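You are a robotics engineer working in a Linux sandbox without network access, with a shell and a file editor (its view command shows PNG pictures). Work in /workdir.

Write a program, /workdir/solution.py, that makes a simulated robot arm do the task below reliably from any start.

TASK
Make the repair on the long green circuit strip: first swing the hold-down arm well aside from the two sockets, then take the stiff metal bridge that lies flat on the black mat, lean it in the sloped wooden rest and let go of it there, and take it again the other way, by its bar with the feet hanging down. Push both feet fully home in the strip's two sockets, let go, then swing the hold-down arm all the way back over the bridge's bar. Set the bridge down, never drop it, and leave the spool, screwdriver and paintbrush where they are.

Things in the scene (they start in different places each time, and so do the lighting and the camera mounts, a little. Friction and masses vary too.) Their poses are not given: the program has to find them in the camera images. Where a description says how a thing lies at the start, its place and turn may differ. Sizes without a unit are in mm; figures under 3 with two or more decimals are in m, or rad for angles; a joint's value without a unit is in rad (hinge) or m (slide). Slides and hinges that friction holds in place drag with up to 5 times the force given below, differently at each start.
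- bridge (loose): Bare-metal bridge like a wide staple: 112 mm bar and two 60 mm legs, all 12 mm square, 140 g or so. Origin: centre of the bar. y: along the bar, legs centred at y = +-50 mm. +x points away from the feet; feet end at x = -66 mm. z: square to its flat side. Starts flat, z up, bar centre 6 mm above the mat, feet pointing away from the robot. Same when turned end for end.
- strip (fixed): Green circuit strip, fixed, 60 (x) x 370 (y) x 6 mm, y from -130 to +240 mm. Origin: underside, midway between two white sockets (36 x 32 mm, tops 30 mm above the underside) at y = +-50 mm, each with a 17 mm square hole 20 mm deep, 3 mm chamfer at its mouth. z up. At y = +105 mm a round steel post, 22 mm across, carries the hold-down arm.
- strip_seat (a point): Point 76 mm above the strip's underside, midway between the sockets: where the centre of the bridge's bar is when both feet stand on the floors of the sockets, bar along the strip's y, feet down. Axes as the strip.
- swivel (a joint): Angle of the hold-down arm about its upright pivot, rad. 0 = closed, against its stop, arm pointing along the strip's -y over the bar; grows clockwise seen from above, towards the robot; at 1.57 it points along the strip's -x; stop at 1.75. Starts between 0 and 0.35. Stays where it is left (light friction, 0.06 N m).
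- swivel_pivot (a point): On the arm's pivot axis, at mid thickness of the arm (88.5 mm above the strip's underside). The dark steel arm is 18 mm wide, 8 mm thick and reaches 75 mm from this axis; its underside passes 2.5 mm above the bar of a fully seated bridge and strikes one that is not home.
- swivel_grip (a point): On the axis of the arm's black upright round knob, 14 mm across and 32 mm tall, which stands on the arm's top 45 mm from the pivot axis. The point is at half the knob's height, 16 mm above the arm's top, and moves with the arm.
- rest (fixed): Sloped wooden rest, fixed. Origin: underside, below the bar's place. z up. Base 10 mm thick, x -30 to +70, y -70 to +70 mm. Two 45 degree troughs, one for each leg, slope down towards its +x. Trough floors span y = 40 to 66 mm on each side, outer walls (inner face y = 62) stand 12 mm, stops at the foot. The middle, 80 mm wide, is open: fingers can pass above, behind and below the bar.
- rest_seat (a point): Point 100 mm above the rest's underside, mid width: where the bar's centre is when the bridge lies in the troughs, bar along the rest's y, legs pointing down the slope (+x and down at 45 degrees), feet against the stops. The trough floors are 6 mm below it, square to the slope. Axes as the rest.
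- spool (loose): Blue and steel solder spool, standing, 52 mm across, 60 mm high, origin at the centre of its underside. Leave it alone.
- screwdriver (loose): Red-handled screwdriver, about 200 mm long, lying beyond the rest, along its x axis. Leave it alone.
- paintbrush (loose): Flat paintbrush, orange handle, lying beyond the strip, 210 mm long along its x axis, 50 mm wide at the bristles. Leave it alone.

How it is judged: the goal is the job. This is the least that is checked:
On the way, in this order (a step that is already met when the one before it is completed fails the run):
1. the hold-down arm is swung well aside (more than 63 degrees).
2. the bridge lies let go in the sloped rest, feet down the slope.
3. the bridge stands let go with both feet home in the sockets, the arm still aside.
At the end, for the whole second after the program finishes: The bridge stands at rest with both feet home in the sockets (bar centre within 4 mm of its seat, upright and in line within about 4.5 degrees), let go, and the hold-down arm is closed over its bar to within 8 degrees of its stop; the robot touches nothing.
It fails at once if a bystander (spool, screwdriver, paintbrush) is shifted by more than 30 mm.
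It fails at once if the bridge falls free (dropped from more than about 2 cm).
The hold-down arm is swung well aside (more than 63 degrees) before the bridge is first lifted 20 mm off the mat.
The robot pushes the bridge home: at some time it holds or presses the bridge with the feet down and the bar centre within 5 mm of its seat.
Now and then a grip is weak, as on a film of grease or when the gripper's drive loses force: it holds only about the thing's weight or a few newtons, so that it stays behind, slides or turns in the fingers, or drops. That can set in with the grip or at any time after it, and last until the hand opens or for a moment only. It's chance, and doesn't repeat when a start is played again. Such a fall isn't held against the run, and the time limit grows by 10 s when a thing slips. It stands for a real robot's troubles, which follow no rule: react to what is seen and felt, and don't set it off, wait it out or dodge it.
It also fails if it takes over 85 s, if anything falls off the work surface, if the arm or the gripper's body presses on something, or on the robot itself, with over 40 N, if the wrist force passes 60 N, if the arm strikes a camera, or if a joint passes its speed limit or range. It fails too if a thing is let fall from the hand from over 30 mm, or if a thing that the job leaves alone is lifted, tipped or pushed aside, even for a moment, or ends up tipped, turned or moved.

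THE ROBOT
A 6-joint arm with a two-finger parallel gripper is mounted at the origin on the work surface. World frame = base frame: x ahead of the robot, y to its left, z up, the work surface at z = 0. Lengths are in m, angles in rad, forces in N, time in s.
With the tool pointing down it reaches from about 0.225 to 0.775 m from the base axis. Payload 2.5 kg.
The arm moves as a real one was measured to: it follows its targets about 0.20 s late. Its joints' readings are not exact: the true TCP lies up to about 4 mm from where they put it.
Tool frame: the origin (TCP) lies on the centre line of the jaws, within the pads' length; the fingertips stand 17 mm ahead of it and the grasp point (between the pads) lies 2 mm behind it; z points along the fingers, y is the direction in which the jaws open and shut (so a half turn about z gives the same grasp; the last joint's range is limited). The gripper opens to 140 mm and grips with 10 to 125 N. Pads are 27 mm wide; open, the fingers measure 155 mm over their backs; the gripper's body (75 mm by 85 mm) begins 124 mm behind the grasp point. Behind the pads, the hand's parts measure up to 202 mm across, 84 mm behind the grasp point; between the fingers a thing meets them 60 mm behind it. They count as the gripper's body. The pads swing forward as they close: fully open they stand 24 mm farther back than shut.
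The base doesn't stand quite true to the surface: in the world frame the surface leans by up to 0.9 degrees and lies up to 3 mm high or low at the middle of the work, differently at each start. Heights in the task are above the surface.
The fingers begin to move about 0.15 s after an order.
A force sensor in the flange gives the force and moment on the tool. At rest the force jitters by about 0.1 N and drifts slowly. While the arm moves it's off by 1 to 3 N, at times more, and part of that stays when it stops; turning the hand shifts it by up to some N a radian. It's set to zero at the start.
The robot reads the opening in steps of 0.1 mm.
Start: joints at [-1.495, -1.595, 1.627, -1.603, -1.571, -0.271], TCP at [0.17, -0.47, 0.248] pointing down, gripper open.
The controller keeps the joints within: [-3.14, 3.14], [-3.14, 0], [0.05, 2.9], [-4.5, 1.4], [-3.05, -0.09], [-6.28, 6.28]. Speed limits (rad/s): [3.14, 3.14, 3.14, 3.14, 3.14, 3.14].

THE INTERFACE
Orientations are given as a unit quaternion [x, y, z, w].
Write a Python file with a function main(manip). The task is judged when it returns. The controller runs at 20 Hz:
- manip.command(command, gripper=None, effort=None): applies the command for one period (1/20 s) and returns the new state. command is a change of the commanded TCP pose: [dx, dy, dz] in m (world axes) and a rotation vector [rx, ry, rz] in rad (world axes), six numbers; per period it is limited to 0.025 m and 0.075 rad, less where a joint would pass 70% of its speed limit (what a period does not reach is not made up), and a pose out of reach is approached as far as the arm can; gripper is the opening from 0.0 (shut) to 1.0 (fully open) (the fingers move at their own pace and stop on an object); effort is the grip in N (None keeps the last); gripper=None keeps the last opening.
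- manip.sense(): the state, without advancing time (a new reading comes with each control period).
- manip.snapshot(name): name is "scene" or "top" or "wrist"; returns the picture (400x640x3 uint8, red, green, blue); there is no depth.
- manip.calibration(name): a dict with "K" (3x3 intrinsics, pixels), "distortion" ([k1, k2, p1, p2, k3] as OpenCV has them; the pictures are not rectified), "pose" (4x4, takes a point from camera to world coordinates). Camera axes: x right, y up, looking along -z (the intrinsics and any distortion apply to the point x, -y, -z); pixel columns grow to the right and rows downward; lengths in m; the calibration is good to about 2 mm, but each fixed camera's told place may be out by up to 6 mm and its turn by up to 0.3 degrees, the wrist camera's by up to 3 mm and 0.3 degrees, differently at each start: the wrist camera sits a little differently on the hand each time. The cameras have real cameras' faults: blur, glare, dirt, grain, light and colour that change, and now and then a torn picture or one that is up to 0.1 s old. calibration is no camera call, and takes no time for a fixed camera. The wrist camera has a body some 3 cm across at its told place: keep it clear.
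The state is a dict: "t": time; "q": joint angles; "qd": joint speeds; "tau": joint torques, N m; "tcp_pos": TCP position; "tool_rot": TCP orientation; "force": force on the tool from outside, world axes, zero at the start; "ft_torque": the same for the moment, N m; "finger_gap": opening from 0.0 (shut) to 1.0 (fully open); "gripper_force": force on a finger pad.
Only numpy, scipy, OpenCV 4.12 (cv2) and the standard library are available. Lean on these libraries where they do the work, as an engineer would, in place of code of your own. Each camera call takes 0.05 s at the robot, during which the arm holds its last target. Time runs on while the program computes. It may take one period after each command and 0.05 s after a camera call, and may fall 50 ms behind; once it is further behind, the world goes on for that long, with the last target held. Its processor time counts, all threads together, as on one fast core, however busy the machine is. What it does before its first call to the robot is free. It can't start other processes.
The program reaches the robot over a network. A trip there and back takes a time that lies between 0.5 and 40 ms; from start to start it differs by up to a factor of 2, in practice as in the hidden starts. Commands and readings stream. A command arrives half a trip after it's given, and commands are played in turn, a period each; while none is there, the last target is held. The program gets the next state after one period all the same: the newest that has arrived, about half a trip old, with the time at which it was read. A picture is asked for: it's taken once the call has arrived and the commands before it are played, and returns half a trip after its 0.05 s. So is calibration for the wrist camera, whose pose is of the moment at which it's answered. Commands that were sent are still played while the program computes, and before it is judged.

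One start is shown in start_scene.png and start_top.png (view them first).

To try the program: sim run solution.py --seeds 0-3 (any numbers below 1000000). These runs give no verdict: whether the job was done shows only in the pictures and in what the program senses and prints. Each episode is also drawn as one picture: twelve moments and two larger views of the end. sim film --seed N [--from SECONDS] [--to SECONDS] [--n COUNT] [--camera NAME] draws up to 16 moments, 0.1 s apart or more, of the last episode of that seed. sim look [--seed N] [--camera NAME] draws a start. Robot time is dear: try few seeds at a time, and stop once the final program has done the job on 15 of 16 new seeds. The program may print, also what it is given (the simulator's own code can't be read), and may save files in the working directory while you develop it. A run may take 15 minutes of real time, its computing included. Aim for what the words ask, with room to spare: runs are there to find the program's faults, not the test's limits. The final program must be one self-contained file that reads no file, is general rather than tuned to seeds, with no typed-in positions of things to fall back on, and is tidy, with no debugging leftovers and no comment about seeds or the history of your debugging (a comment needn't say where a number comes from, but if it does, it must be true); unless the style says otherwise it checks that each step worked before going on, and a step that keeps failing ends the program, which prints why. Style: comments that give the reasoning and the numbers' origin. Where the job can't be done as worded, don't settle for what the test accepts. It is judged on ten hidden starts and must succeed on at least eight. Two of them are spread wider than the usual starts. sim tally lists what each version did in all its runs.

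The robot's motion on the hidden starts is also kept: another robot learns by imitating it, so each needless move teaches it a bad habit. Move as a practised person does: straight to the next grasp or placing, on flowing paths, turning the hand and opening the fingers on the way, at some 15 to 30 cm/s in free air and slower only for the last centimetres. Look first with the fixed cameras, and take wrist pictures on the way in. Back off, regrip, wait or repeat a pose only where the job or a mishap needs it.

View /workdir/start_scene.png

View /workdir/start_top.png

```bash
cd /workdir; ls -la; sim --help; sim run --help; sim film --help; sim look --help; nproc; python3 -V
```

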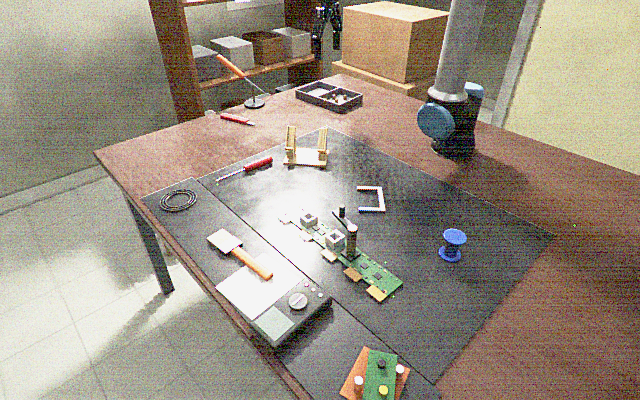

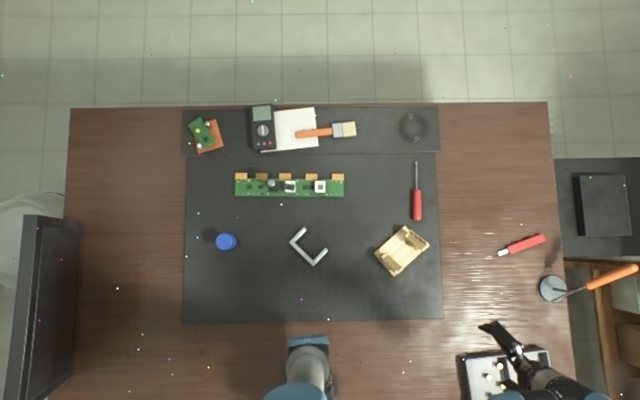

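```text
total 860
drwxr-xr-x  3 agent agent   4096 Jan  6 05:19 .
drwxr-xr-x 23 root  root    4096 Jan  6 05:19 ..
drwxr-xr-x  2 agent agent   4096 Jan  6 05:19 pics
-rw-r--r--  1 agent agent 613705 Jan  1  1970 start_scene.png
-rw-r--r--  1 agent agent 249897 Jan  1  1970 start_top.png
usage: sim [-h] {run,look,film,tally} ...

positional arguments:
  {run,look,film,tally}

options:
  -h, --help            show this help message and exit
usage: sim run [-h] [--seeds SEEDS] [--film] program

positional arguments:
  program

options:
  -h, --help     show this help message and exit
  --seeds SEEDS
  --film
usage: sim film [-h] [--seed SEED] [--from START] [--to STOP] [--n N]
                [--camera CAMERA]

options:
  -h, --help       show this help message and exit
  --seed SEED
  --from START
  --to STOP
  --n N
  --camera CAMERA
usage: sim look [-h] [--seed SEED] [--camera CAMERA]

options:
  -h, --help       show this help message and exit
  --seed SEED
  --camera CAMERA
4
Python 3.13.15
```

```bash
cd /workdir; mkdir -p data; cat > probe.py <<'E'
import numpy as np, cv2, pickle, time, os
def main(manip):
    np.set_printoptions(precision=4,suppress=True)
    d={}
    s=manip.sense(); print(s)
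    for n in ("top","scene","wrist"):
        c=manip.calibration(n); print(n,c)
        d[n]=(c,[manip.snapshot(n) for _ in range(3)])
    d['s']=s
    print(manip.sense()['t'])
    k=len([f for f in os.listdir('data') if f.startswith('p')])
    pickle.dump(d,open('data/p_%d.pkl'%int(time.time()*1000),'wb'))
E
time sim run probe.py --seeds 0-1; ls data pics; sim look --seed 2; sim tally
```

```text
seed 0: ran (2.07 s)
  peaks (forces smoothed over 0.04 s; joint_speed as a share of its limit): {'wrist_N': 0.02, 'joint_speed': 0.0}
  printed:
    {'t': 0.0, 'q': array([-1.4953, -1.5945,  1.6272, -1.6035, -1.5708, -0.2713]), 'qd': array([ 0.0011, -0.0005, -0.0023, -0.0011, -0.002 , -0.0002]), 'tau': array([ -0.1194, -22.0167, -23.7369,  -2.6868,   0.0045,   0.0093]), 'tcp_pos': array([ 0.1699, -0.4702,  0.2482]), 'tool_rot': array([ 0.8185, -0.5745, -0.    ,  0.    ]), 'force': array([0., 0., 0.]), 'ft_torque': array([-0.0001, -0.001 ,  0.0006]), 'gripper_force': 0.0, 'finger_gap': 1.0004285714285712}
    top {'K': array([[365.2889,   0.    , 319.5   ],
           [  0.    , 365.2889, 199.5   ],
           [  0.    ,   0.    ,   1.    ]]), 'distortion': array([-0.05,  0.06,  0.  ,  0.  ,  0.  ]), 'pose': array([[-0.0073,  0.9914, -0.1305,  0.459 ],
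           [-1.    , -0.0081, -0.0054, -0.0446],
           [-0.0064,  0.1305,  0.9914,  1.2281],
           [ 0.    ,  0.    ,  0.    ,  1.    ]])}
    scene {'K': array([[366.35,   0.  , 321.98],
           [  0.  , 366.46, 193.03],
           [  0.  ,   0.  ,   1.  ]]), 'distortion': array([-0.0326,  0.0369, -0.0002, -0.0002, -0.0128]), 'pose': array([[-0.741 , -0.4038,  0.5366,  1.1055],
           [ 0.6714, -0.4625,  0.5791,  0.5296],
           [ 0.0144,  0.7893,  0.6138,  0.6737],
           [ 0.    ,  0.    ,  0.    ,  1.    ]])}
    wrist {'K': array([[360.3333,   0.    , 320.3333],
           [  0.    , 360.1667, 199.8333],
           [  0.    ,   0.    ,   1.    ]]), 'distortion': array([-0.028 ,  0.0185,  0.    ,  0.    ,  0.    ]), 'pose': array([[-0.9404,  0.33  ,  0.0821,  0.1932],
           [-0.3401, -0.9131, -0.2249, -0.5466],
           [ 0.0008, -0.2394,  0.9709,  0.4553],
           [ 0.    ,  0.    ,  0.    ,  1.    ]])}
    0.7583
seed 1: ran (2.15 s)
  peaks (forces smoothed over 0.04 s; joint_speed as a share of its limit): {'wrist_N': 0.03, 'joint_speed': 0.0}
  printed:
    {'t': 0.0, 'q': array([-1.4953, -1.5945,  1.6272, -1.6035, -1.5708, -0.2713]), 'qd': array([-0.0001,  0.0003, -0.0008, -0.0008,  0.0029,  0.0018]), 'tau': array([  0.3086, -22.4   , -23.7047,  -2.6679,   0.0548,   0.0216]), 'tcp_pos': array([ 0.17  , -0.4702,  0.2482]), 'tool_rot': array([ 0.8185, -0.5745, -0.    ,  0.    ]), 'force': array([0., 0., 0.]), 'ft_torque': array([0.0117, 0.0078, 0.0044]), 'gripper_force': 0.0, 'finger_gap': 1.0004285714285712}
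    top {'K': array([[365.2889,   0.    , 319.5   ],
           [  0.    , 365.2889, 199.5   ],
           [  0.    ,   0.    ,   1.    ]]), 'distortion': array([-0.05,  0.06,  0.  ,  0.  ,  0.  ]), 'pose': array([[-0.0204,  0.9918, -0.1265,  0.4558],
           [-0.9998, -0.0204,  0.0013, -0.023 ],
           [-0.0013,  0.1265,  0.992 ,  1.2489],
           [ 0.    ,  0.    ,  0.    ,  1.    ]])}
    scene {'K': array([[366.35,   0.  , 321.98],
           [  0.  , 366.46, 193.03],
           [  0.  ,   0.  ,   1.  ]]), 'distortion': array([-0.0326,  0.0369, -0.0002, -0.0002, -0.0128]), 'pose': array([[-0.7202, -0.4005,  0.5665,  1.1163],
           [ 0.6936, -0.4328,  0.5759,  0.5121],
           [ 0.0145,  0.8077,  0.5895,  0.6227],
           [ 0.    ,  0.    ,  0.    ,  1.    ]])}
    wrist {'K': array([[360.3333,   0.    , 320.3333],
           [  0.    , 360.1667, 199.8333],
           [  0.    ,   0.    ,   1.    ]]), 'distortion': array([-0.028 ,  0.0185,  0.    ,  0.    ,  0.    ]), 'pose': array([[-0.9404,  0.33  ,  0.0821,  0.1932],
           [-0.3401, -0.9131, -0.2249, -0.5466],
           [ 0.0008, -0.2394,  0.9709,  0.4553],
           [ 0.    ,  0.    ,  0.    ,  1.    ]])}
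    0.8333
2 run
data:
p_1799212869800.pkl
p_1799212869852.pkl

pics:
picture: /workdir/pics/look_1.png
version 1, probe.py: 2 runs, on seeds 0-1; peak wrist force 0 N, highest fall 0 mm, largest shift of a thing to be left alone 0 mm
The program as it stands hasn't run.

real	0m8.450s
user	0m0.042s
sys	0m0.004s
```

```bash
cd /workdir; for s in 3 4 5 6 7 8 9 10; do sim look --seed $s --camera top; done; sim look --seed 0 --camera wrist; python3 -c "
import cv2,glob
for f in sorted(glob.glob('pics/*')): print(f,cv2.imread(f).shape)"
```

View /workdir/pics/look_1.png

```text
picture: /workdir/pics/look_2.png
picture: /workdir/pics/look_3.png
picture: /workdir/pics/look_4.png
picture: /workdir/pics/look_5.png
picture: /workdir/pics/look_6.png
picture: /workdir/pics/look_7.png
picture: /workdir/pics/look_8.png
picture: /workdir/pics/look_9.png
picture: /workdir/pics/look_10.png
pics/look_1.png (400, 640, 3)
pics/look_10.png (400, 640, 3)
pics/look_2.png (400, 640, 3)
pics/look_3.png (400, 640, 3)
pics/look_4.png (400, 640, 3)
pics/look_5.png (400, 640, 3)
pics/look_6.png (400, 640, 3)
pics/look_7.png (400, 640, 3)
pics/look_8.png (400, 640, 3)
pics/look_9.png (400, 640, 3)
```

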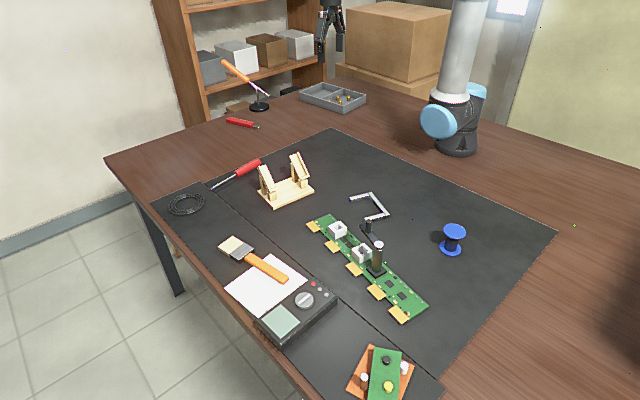

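```bash
cd /workdir; python3 -c "
import cv2,numpy as np
ims=[cv2.resize(cv2.imread(f'pics/look_{i}.png')[90:340,160:480],None,fx=2,fy=2,interpolation=cv2.INTER_CUBIC) for i in range(2,10)]
ims.append(cv2.resize(cv2.imread('start_top.png')[90:340,160:480],None,fx=2,fy=2,interpolation=cv2.INTER_CUBIC))
cv2.imwrite('m.png',np.vstack([np.hstack(ims[i:i+3]) for i in (0,3,6)]))
a=cv2.imread('pics/look_1.png')[130:330,220:460]
cv2.imwrite('m2.png',cv2.resize(a,None,fx=5,fy=5,interpolation=cv2.INTER_CUBIC))
"
```

View /workdir/m.png

View /workdir/m2.png

View /workdir/pics/look_10.png

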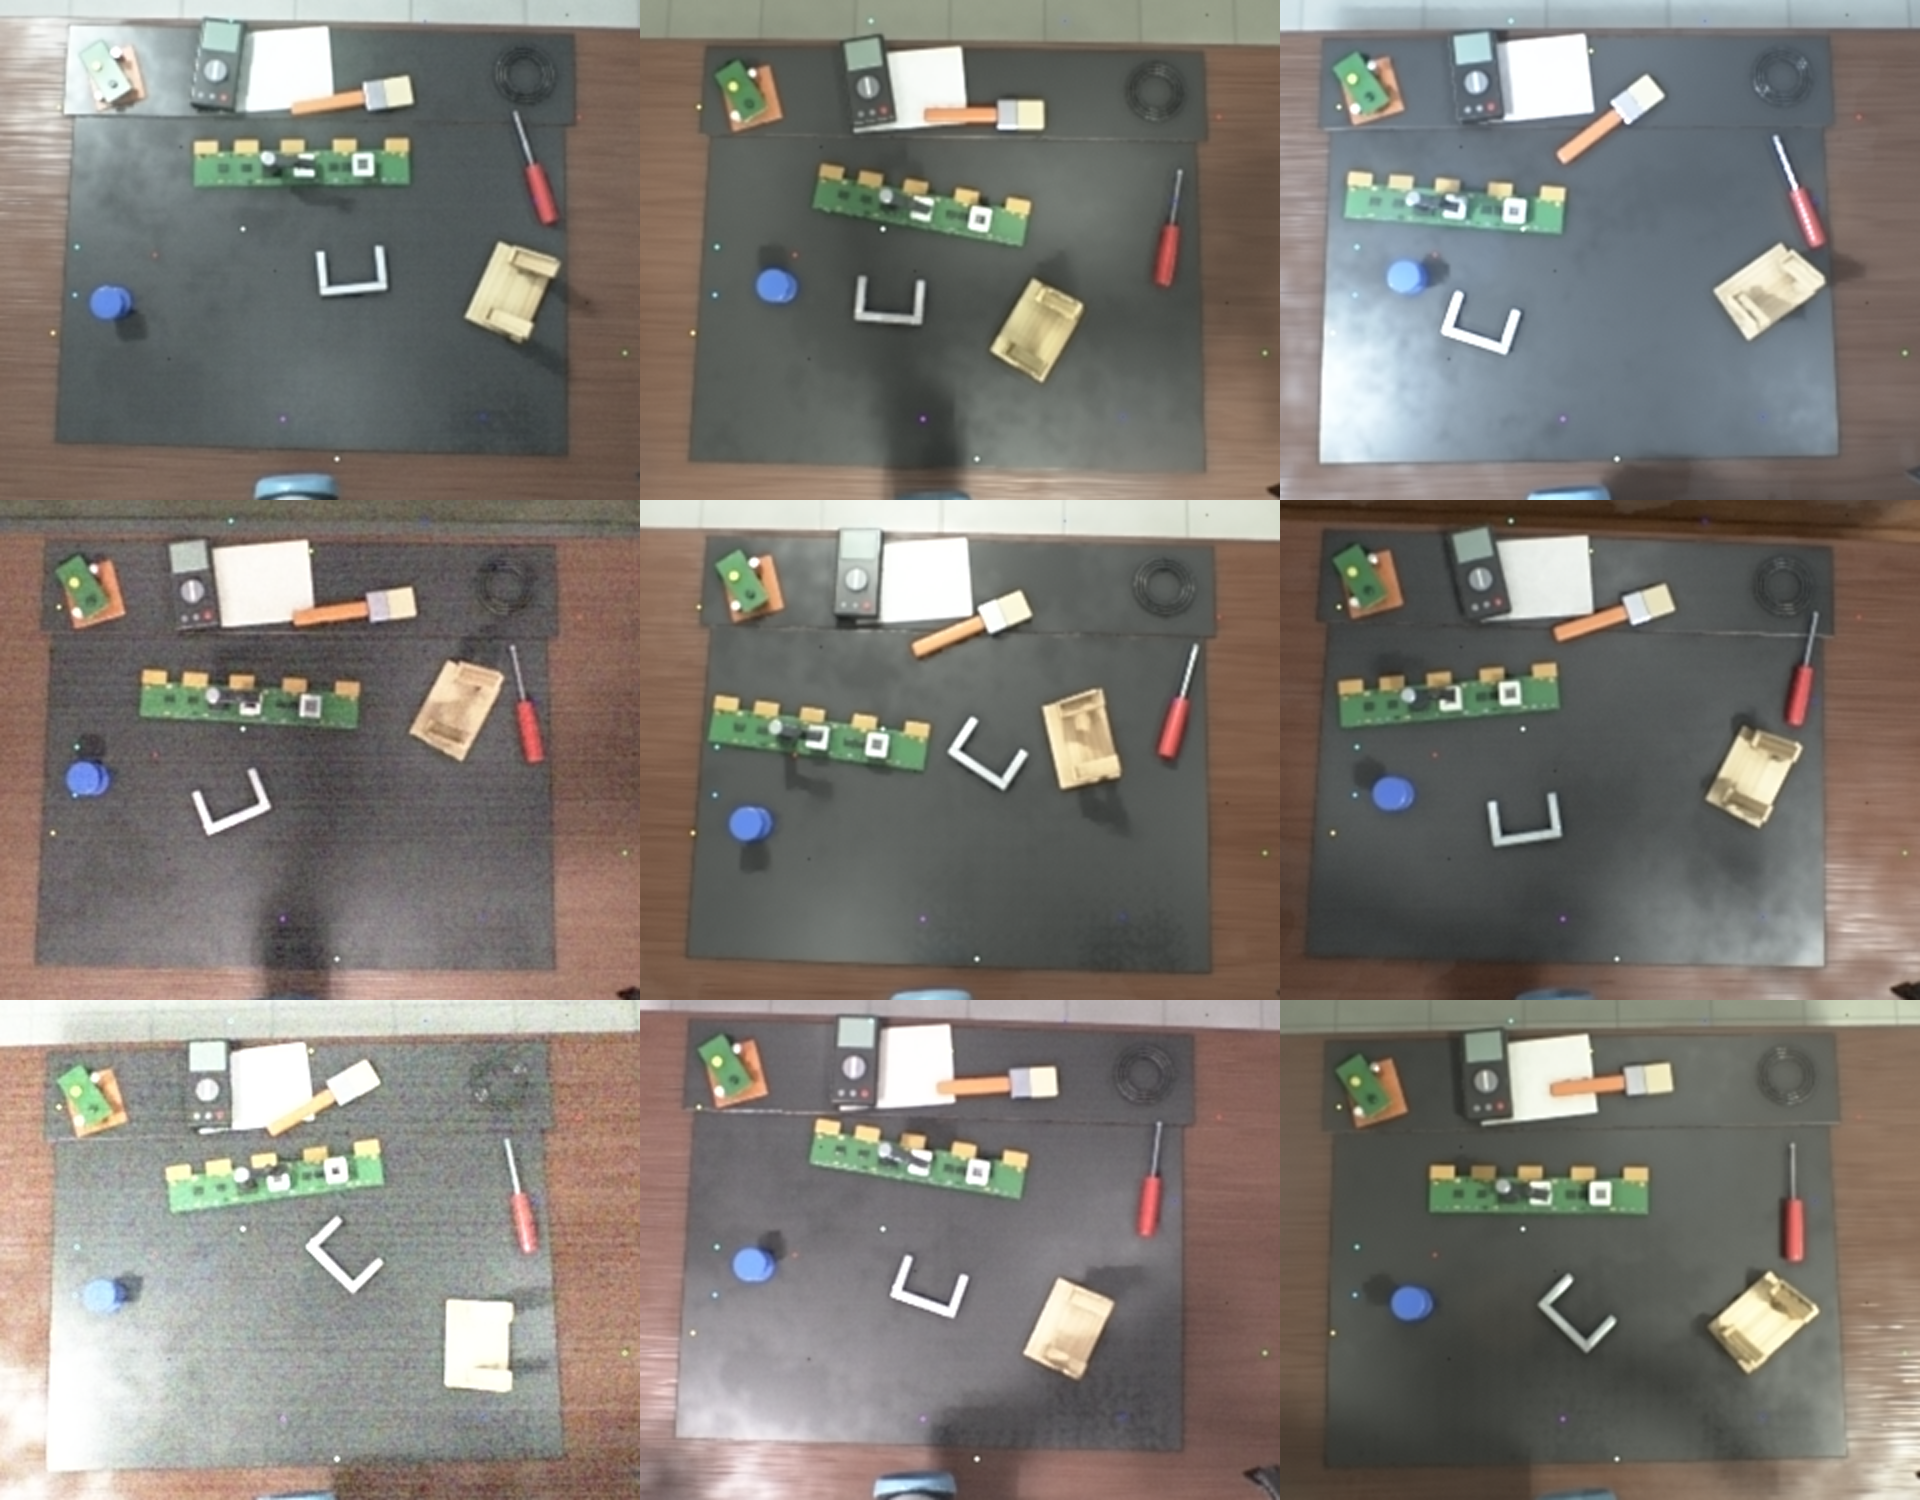

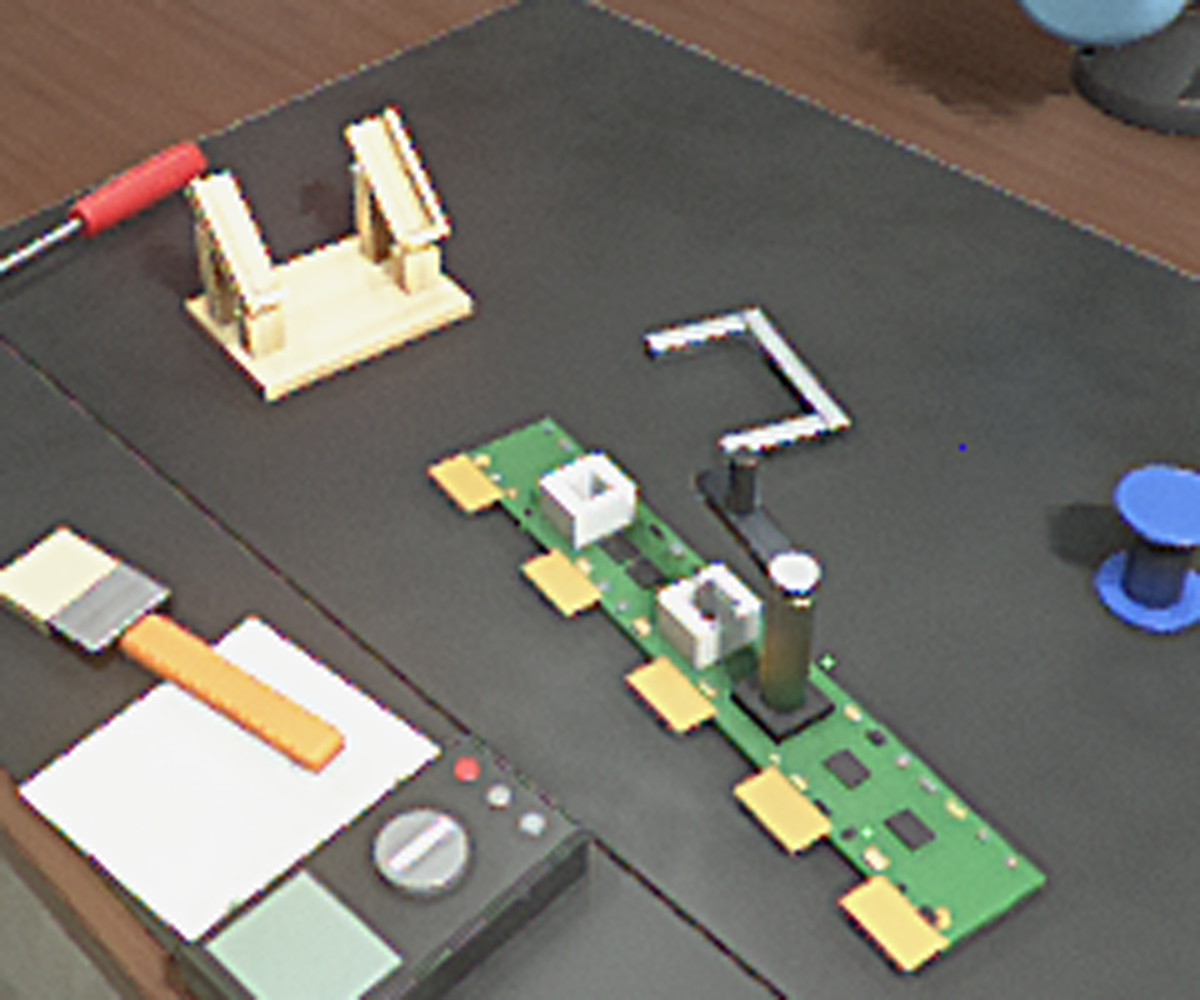

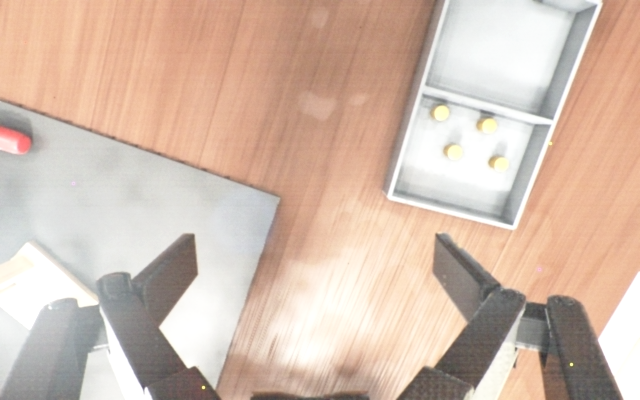

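```bash
cd /workdir; cat > t1.py <<'E'
import pickle,glob,cv2,numpy as np
from scipy.spatial.transform import Rotation as Ro
np.set_printoptions(precision=4,suppress=True)
def fk(q,d,a):
    al=[np.pi/2,0,0,np.pi/2,-np.pi/2,0];T=np.eye(4)
    for i in range(6):
        c,s,ca,sa=np.cos(q[i]),np.sin(q[i]),np.cos(al[i]),np.sin(al[i])
        T=T@np.array([[c,-s*ca,s*sa,a[i]*c],[s,c*ca,-c*sa,a[i]*s],[0,sa,ca,d[i]],[0,0,0,1]])
    return T
out=[]
for f in sorted(glob.glob('data/p_*')):
    d=pickle.load(open(f,'rb')); s=d['s']
    print(f,d['top'][0]['pose'][:3,3])
    print(fk(s['q'],[.1625,0,0,.1333,.0997,.0996],[0,-.425,-.3922,0,0,0]))
    print(fk(s['q'],[.089159,0,0,.10915,.09465,.0823],[0,-.425,-.39225,0,0,0]))
    T=np.eye(4);T[:3,:3]=Ro.from_quat(s['tool_rot']).as_matrix();T[:3,3]=s['tcp_pos']
    print(np.linalg.inv(T)@d['wrist'][0]['pose'])
    c,ims=d['top']; im=np.median(ims,0).astype(np.uint8)
    X,Y=np.meshgrid(0.85-np.arange(700)*.001,0.5-np.arange(1000)*.001,indexing='ij')
    P=np.stack([X,Y,0*X+.01],-1).reshape(-1,3); Pc=(P-c['pose'][:3,3])@c['pose'][:3,:3]*[1,-1,-1]
    uv=cv2.projectPoints(Pc,np.zeros(3),np.zeros(3),c['K'],c['distortion'])[0].reshape(700,1000,2).astype(np.float32)
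    out.append(cv2.remap(im,uv,None,cv2.INTER_CUBIC)[...,::-1])
cv2.imwrite('m.png',np.hstack(out))
E
python3 t1.py
```

View /workdir/m.png

```text
data/p_1799212869800.pkl [ 0.4558 -0.023   1.2489]
[[ 0.9405  0.3399  0.     -0.1692]
 [ 0.3399 -0.9405  0.      0.4702]
 [ 0.     -0.     -1.      0.475 ]
 [ 0.      0.      0.      1.    ]]
[[ 0.9405  0.3399  0.     -0.1448]
 [ 0.3399 -0.9405  0.      0.467 ]
 [ 0.     -0.     -1.      0.4189]
 [ 0.      0.      0.      1.    ]]
[[ 0.0002  0.9709  0.2394  0.0797]
 [ 1.     -0.     -0.0008  0.0041]
 [-0.0008  0.2394 -0.9709 -0.2071]
 [ 0.      0.      0.      1.    ]]
data/p_1799212869852.pkl [ 0.459  -0.0446  1.2281]
[[ 0.9405  0.3399  0.     -0.1692]
 [ 0.3399 -0.9405  0.      0.4702]
 [ 0.     -0.     -1.      0.475 ]
 [ 0.      0.      0.      1.    ]]
[[ 0.9405  0.3399  0.     -0.1448]
 [ 0.3399 -0.9405  0.      0.467 ]
 [ 0.     -0.     -1.      0.4189]
 [ 0.      0.      0.      1.    ]]
[[ 0.0002  0.9709  0.2394  0.0797]
 [ 1.     -0.     -0.0008  0.0041]
 [-0.0008  0.2394 -0.9709 -0.2071]
 [ 0.      0.      0.      1.    ]]
```

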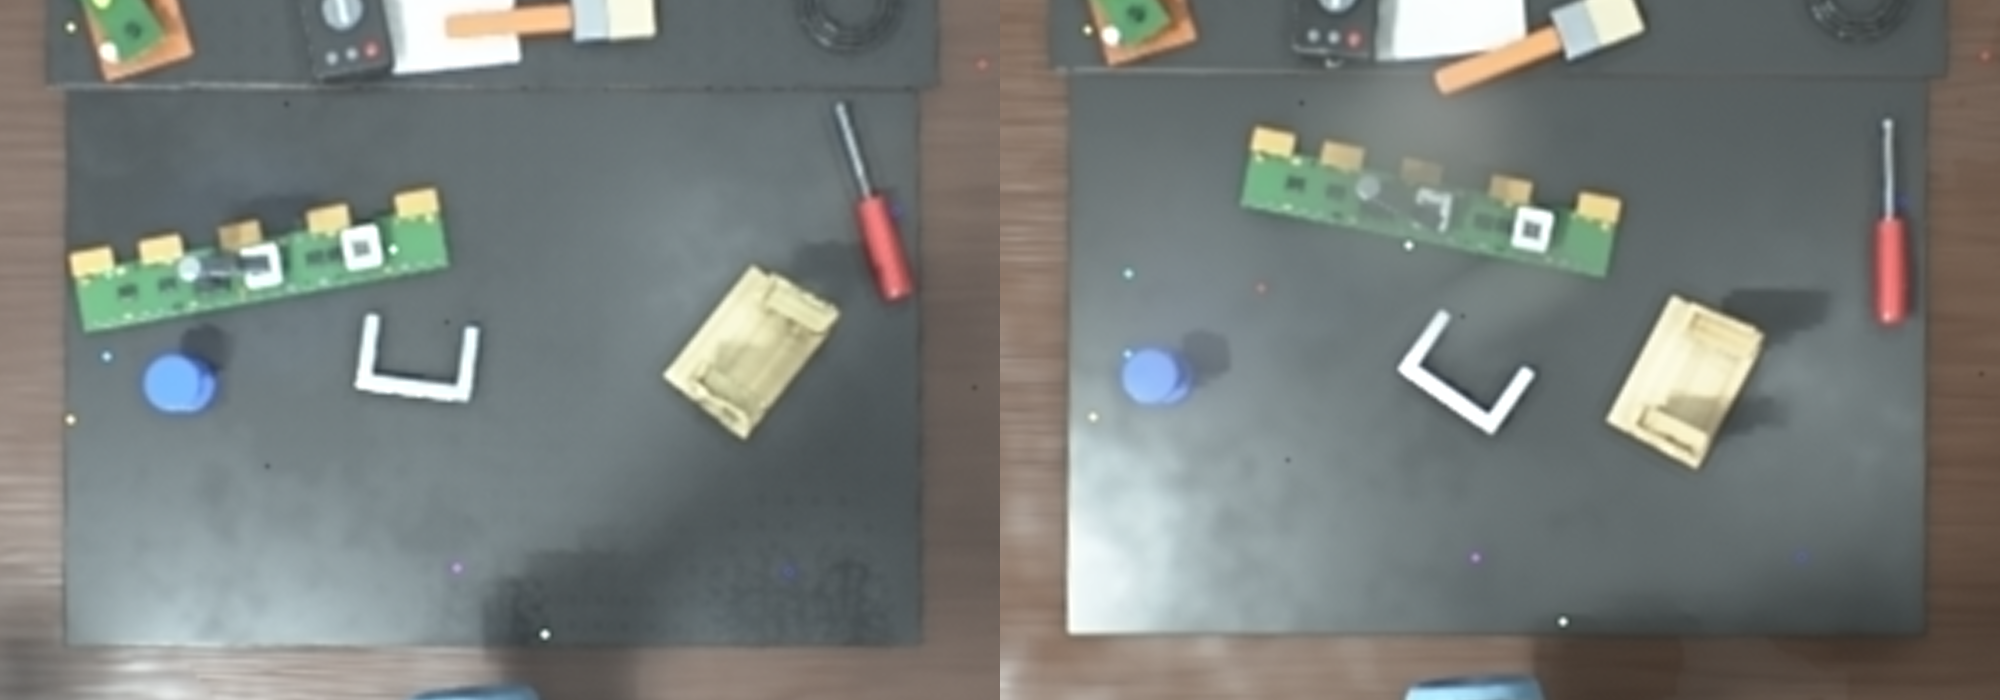

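```bash
cd /workdir; cat > explore.py <<'E'
import numpy as np, cv2, pickle, time, os
from scipy.spatial.transform import Rotation as Ro
def down(yaw): return Ro.from_euler('z',yaw)*Ro.from_euler('x',np.pi)
def main(manip):
    L=[];P=[]
    s=manip.sense(); c={'p':s['tcp_pos'].copy(),'R':Ro.from_quat(s['tool_rot']),'g':1.0}
    def step(p,R):
        s=manip.command(np.r_[p-c['p'],(R*c['R'].inv()).as_rotvec()],gripper=c['g'],effort=30)
        c['p'],c['R']=np.array(p),R; L.append((s,c['p'],R.as_quat(),c['g'])); return s
    def pic(tag,cal=True):
        s0=manip.sense(); im=manip.snapshot('wrist'); s1=manip.sense()
        k=manip.calibration('wrist') if cal else None
        P.append((tag,im,s0,s1,k,manip.sense(),len(L)))
    def go(p,R,T,pics=(),tag=''):
        p0,R0=c['p'],c['R'];w=(R*R0.inv()).as_rotvec();n=int(T*20)
        for i in range(1,n+1):
            u=i/n;u=u*u*(3-2*u); step(p0+u*(np.array(p)-p0),Ro.from_rotvec(u*w)*R0)
            if i in pics: pic(tag+'mv',False)
    def hold(n):
        for i in range(n): step(c['p'],c['R'])
    F={n:(manip.calibration(n),manip.snapshot(n)) for n in('top','scene')}
    pic('start')
    d=np.radians
    ys=d(10.6);o=np.array([.592,.185,0]);ex=np.array([np.cos(ys),np.sin(ys),0]);ey=np.array([-ex[1],ex[0],0]);ez=np.array([0,0,1.])
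    c['g']=.4
    go(o+.06*ey+.24*ez,down(ys-d(90)),3.5);hold(10);pic('strip')
    go(o+.06*ey+.16*ez,down(ys-d(90)),.8);hold(10);pic('strip')
    go(o-.08*ey+.16*ez,down(ys-d(90)),1.5,(10,14,18),'strip');hold(10);pic('strip')
    go(o+.16*ez-.05*ex+.03*ey,down(ys-d(0)),2.0);hold(10);pic('strip')
    go([.462,.085,.12],down(d(-96.5)),2.0);hold(10);pic('bridge')
    go([.462,.085,.05],down(d(-96.5)),.8);hold(10);pic('bridge')
    c['g']=0
    go([.40,-.05,.05],down(d(-96.5)),1.2);go([.40,-.05,.027],down(d(-96.5)),.6);hold(10);pic('shut')
    f0=manip.sense()['force'][2]
    for i in range(60):
        s=step(c['p']-ez*.0004,c['R'])
        if s['force'][2]-f0>4:break
    hold(10)
    go([.40,-.05,.2],down(d(-60)),1.2);c['g']=.4
    yr=d(51.8);o=np.array([.485,-.264,.1]);rx=np.array([np.cos(yr),np.sin(yr),0]);ry=np.array([-rx[1],rx[0],0])
    for tilt,dist in((45,.12),(45,.05),(0,.06),(-45,.05)):
        R=Ro.from_rotvec(ry*d(tilt))*down(yr-d(90))
        go(o-dist*R.as_matrix()[:,2],R,1.3);hold(10);pic('rest')
    pickle.dump((L,P,F),open('data/explore.pkl','wb'))
E
sim run explore.py --seeds 1
cat > t2.py <<'E'
import pickle,cv2,numpy as np
np.set_printoptions(precision=4,suppress=True,linewidth=200)
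L,P,F=pickle.load(open('data/explore.pkl','rb'))
ims=[p[1][...,::-1] for p in P]
while len(ims)%3: ims.append(ims[0]*0)
cv2.imwrite('m.png',np.vstack([np.hstack(ims[i:i+3]) for i in range(0,len(ims),3)]))
for p in P: print(p[0],p[2]['t'],p[3]['t'],p[5]['t'],p[6],L[min(p[6],len(L)-1)][0]['t'])
E
python3 t2.py; python3 -c "import matplotlib"
```

View /workdir/m.png

```text
seed 1: stopped at 18.55 s: the force at the wrist passed 60 N (18.55 s)
  peaks (forces smoothed over 0.04 s; joint_speed as a share of its limit): {'wrist_N': 60.19, 'joint_speed': 0.38}
seed 1 drawn, picture: /workdir/pics/film_3_1.png
1 run
Traceback (most recent call last):
  File "/workdir/t2.py", line 3, in <module>
    L,P,F=pickle.load(open('data/explore.pkl','rb'))
                      ~~~~^^^^^^^^^^^^^^^^^^^^^^^^^
FileNotFoundError: [Errno 2] No such file or directory: 'data/explore.pkl'
Traceback (most recent call last):
  File "<string>", line 1, in <module>
    import matplotlib
ModuleNotFoundError: No module named 'matplotlib'
```

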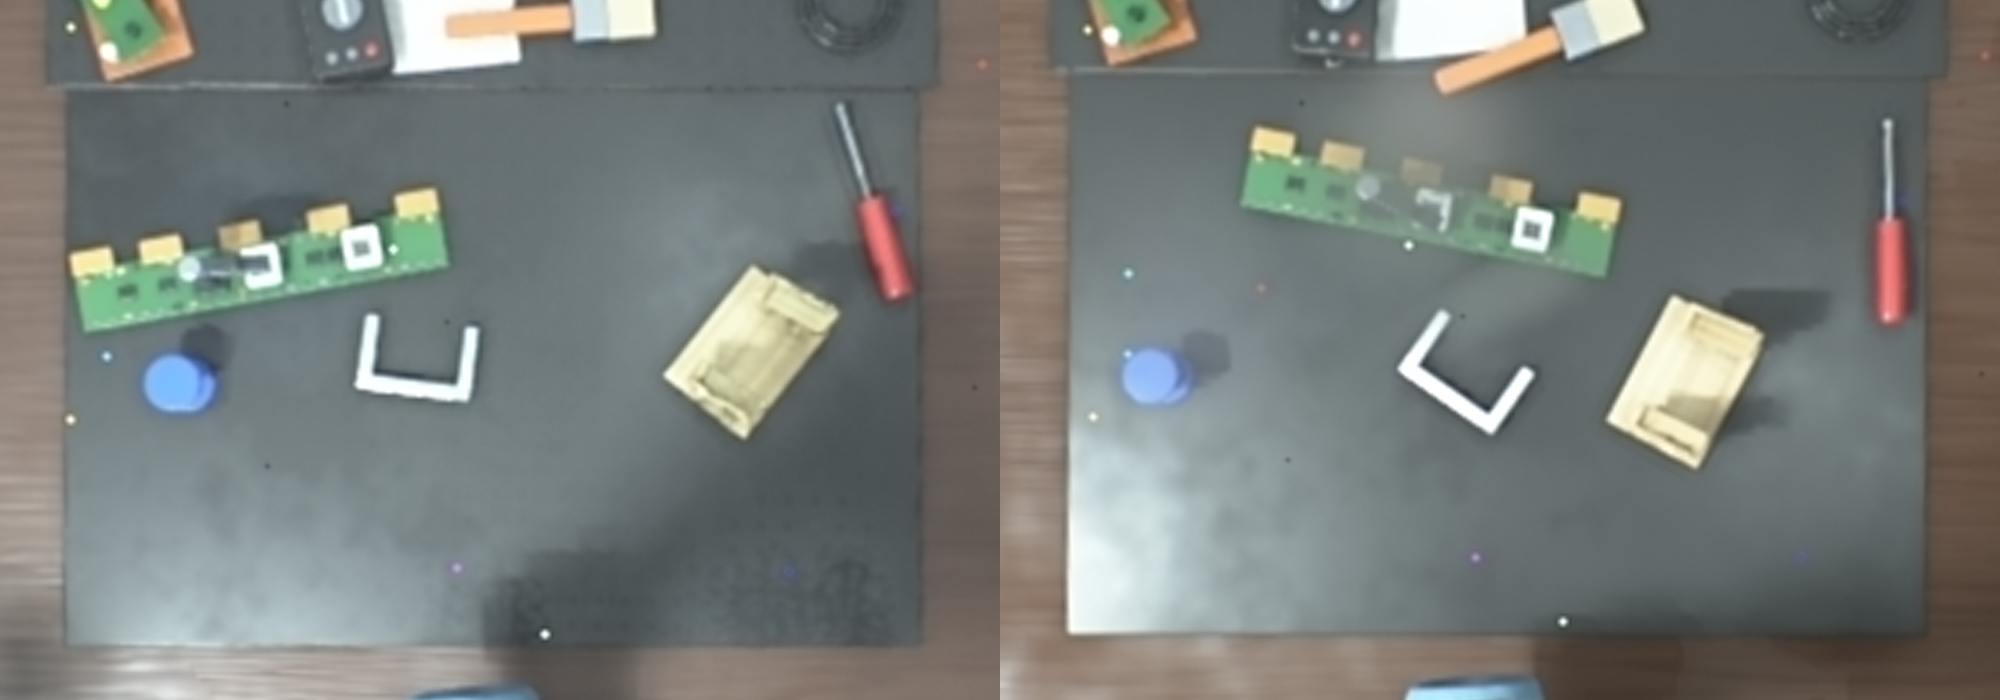

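View /workdir/pics/film_3_1.png

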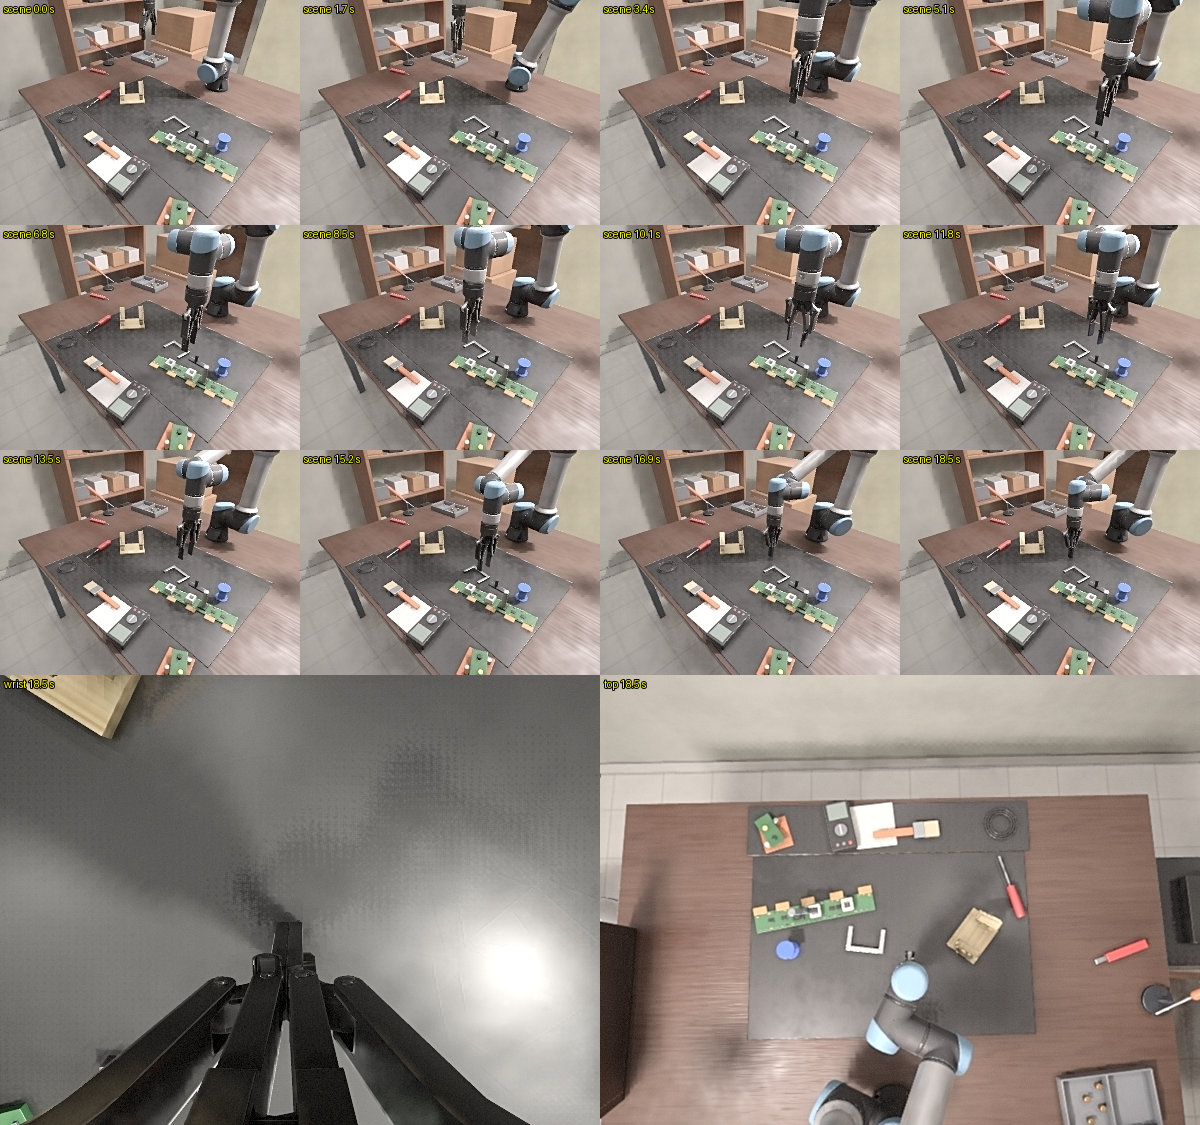

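```bash
cd /workdir; python3 - <<'E'
s=open('explore.py').read()
s=s.replace("P.append((tag,im,s0,s1,k,manip.sense(),len(L)))","P.append((tag,im,s0,s1,k,manip.sense(),len(L)))\n        if tag=='shut': pickle.dump((L,P,F),open('data/explore.pkl','wb'))")
s=s.replace("range(60)","range(120)").replace("ez*.0004","ez*.00012").replace("f0>4:break\n    hold(10)","f0>2:break\n    step(c['p']+ez*.002,c['R']);hold(8)")
open('explore.py','w').write(s)
E
sim run explore.py --seeds 1; python3 t2.py
```

View /workdir/m.png

```text
seed 1: ran (30.62 s, 0.05 s of it while the program computed)
  peaks (forces smoothed over 0.04 s; joint_speed as a share of its limit): {'wrist_N': 8.17, 'joint_speed': 0.38}
seed 1 drawn, picture: /workdir/pics/film_4_1.png
1 run
start 0.1667 0.25 0.2917 0 0.3417
strip 4.2917 4.3833 4.425 80 4.475
strip 5.725 5.825 5.8583 106 5.9083
stripmv 6.3583 6.45 6.45 116 6.5
stripmv 6.65 6.7417 6.7417 120 6.7917
stripmv 6.9417 7.0417 7.0417 124 7.0917
strip 8.1417 8.2417 8.275 146 8.325
strip 10.775 10.8667 10.9083 196 10.9583
bridge 13.4083 13.5083 13.55 246 13.6
bridge 14.85 14.9417 14.9833 272 15.0333
shut 17.2833 17.375 17.4167 318 17.4667
rest 23.3167 23.4167 23.45 436 23.5
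rest 25.25 25.3417 25.3833 472 25.4333
rest 27.1833 27.2833 27.325 508 27.375
rest 29.125 29.2167 29.2583 544 29.125
```

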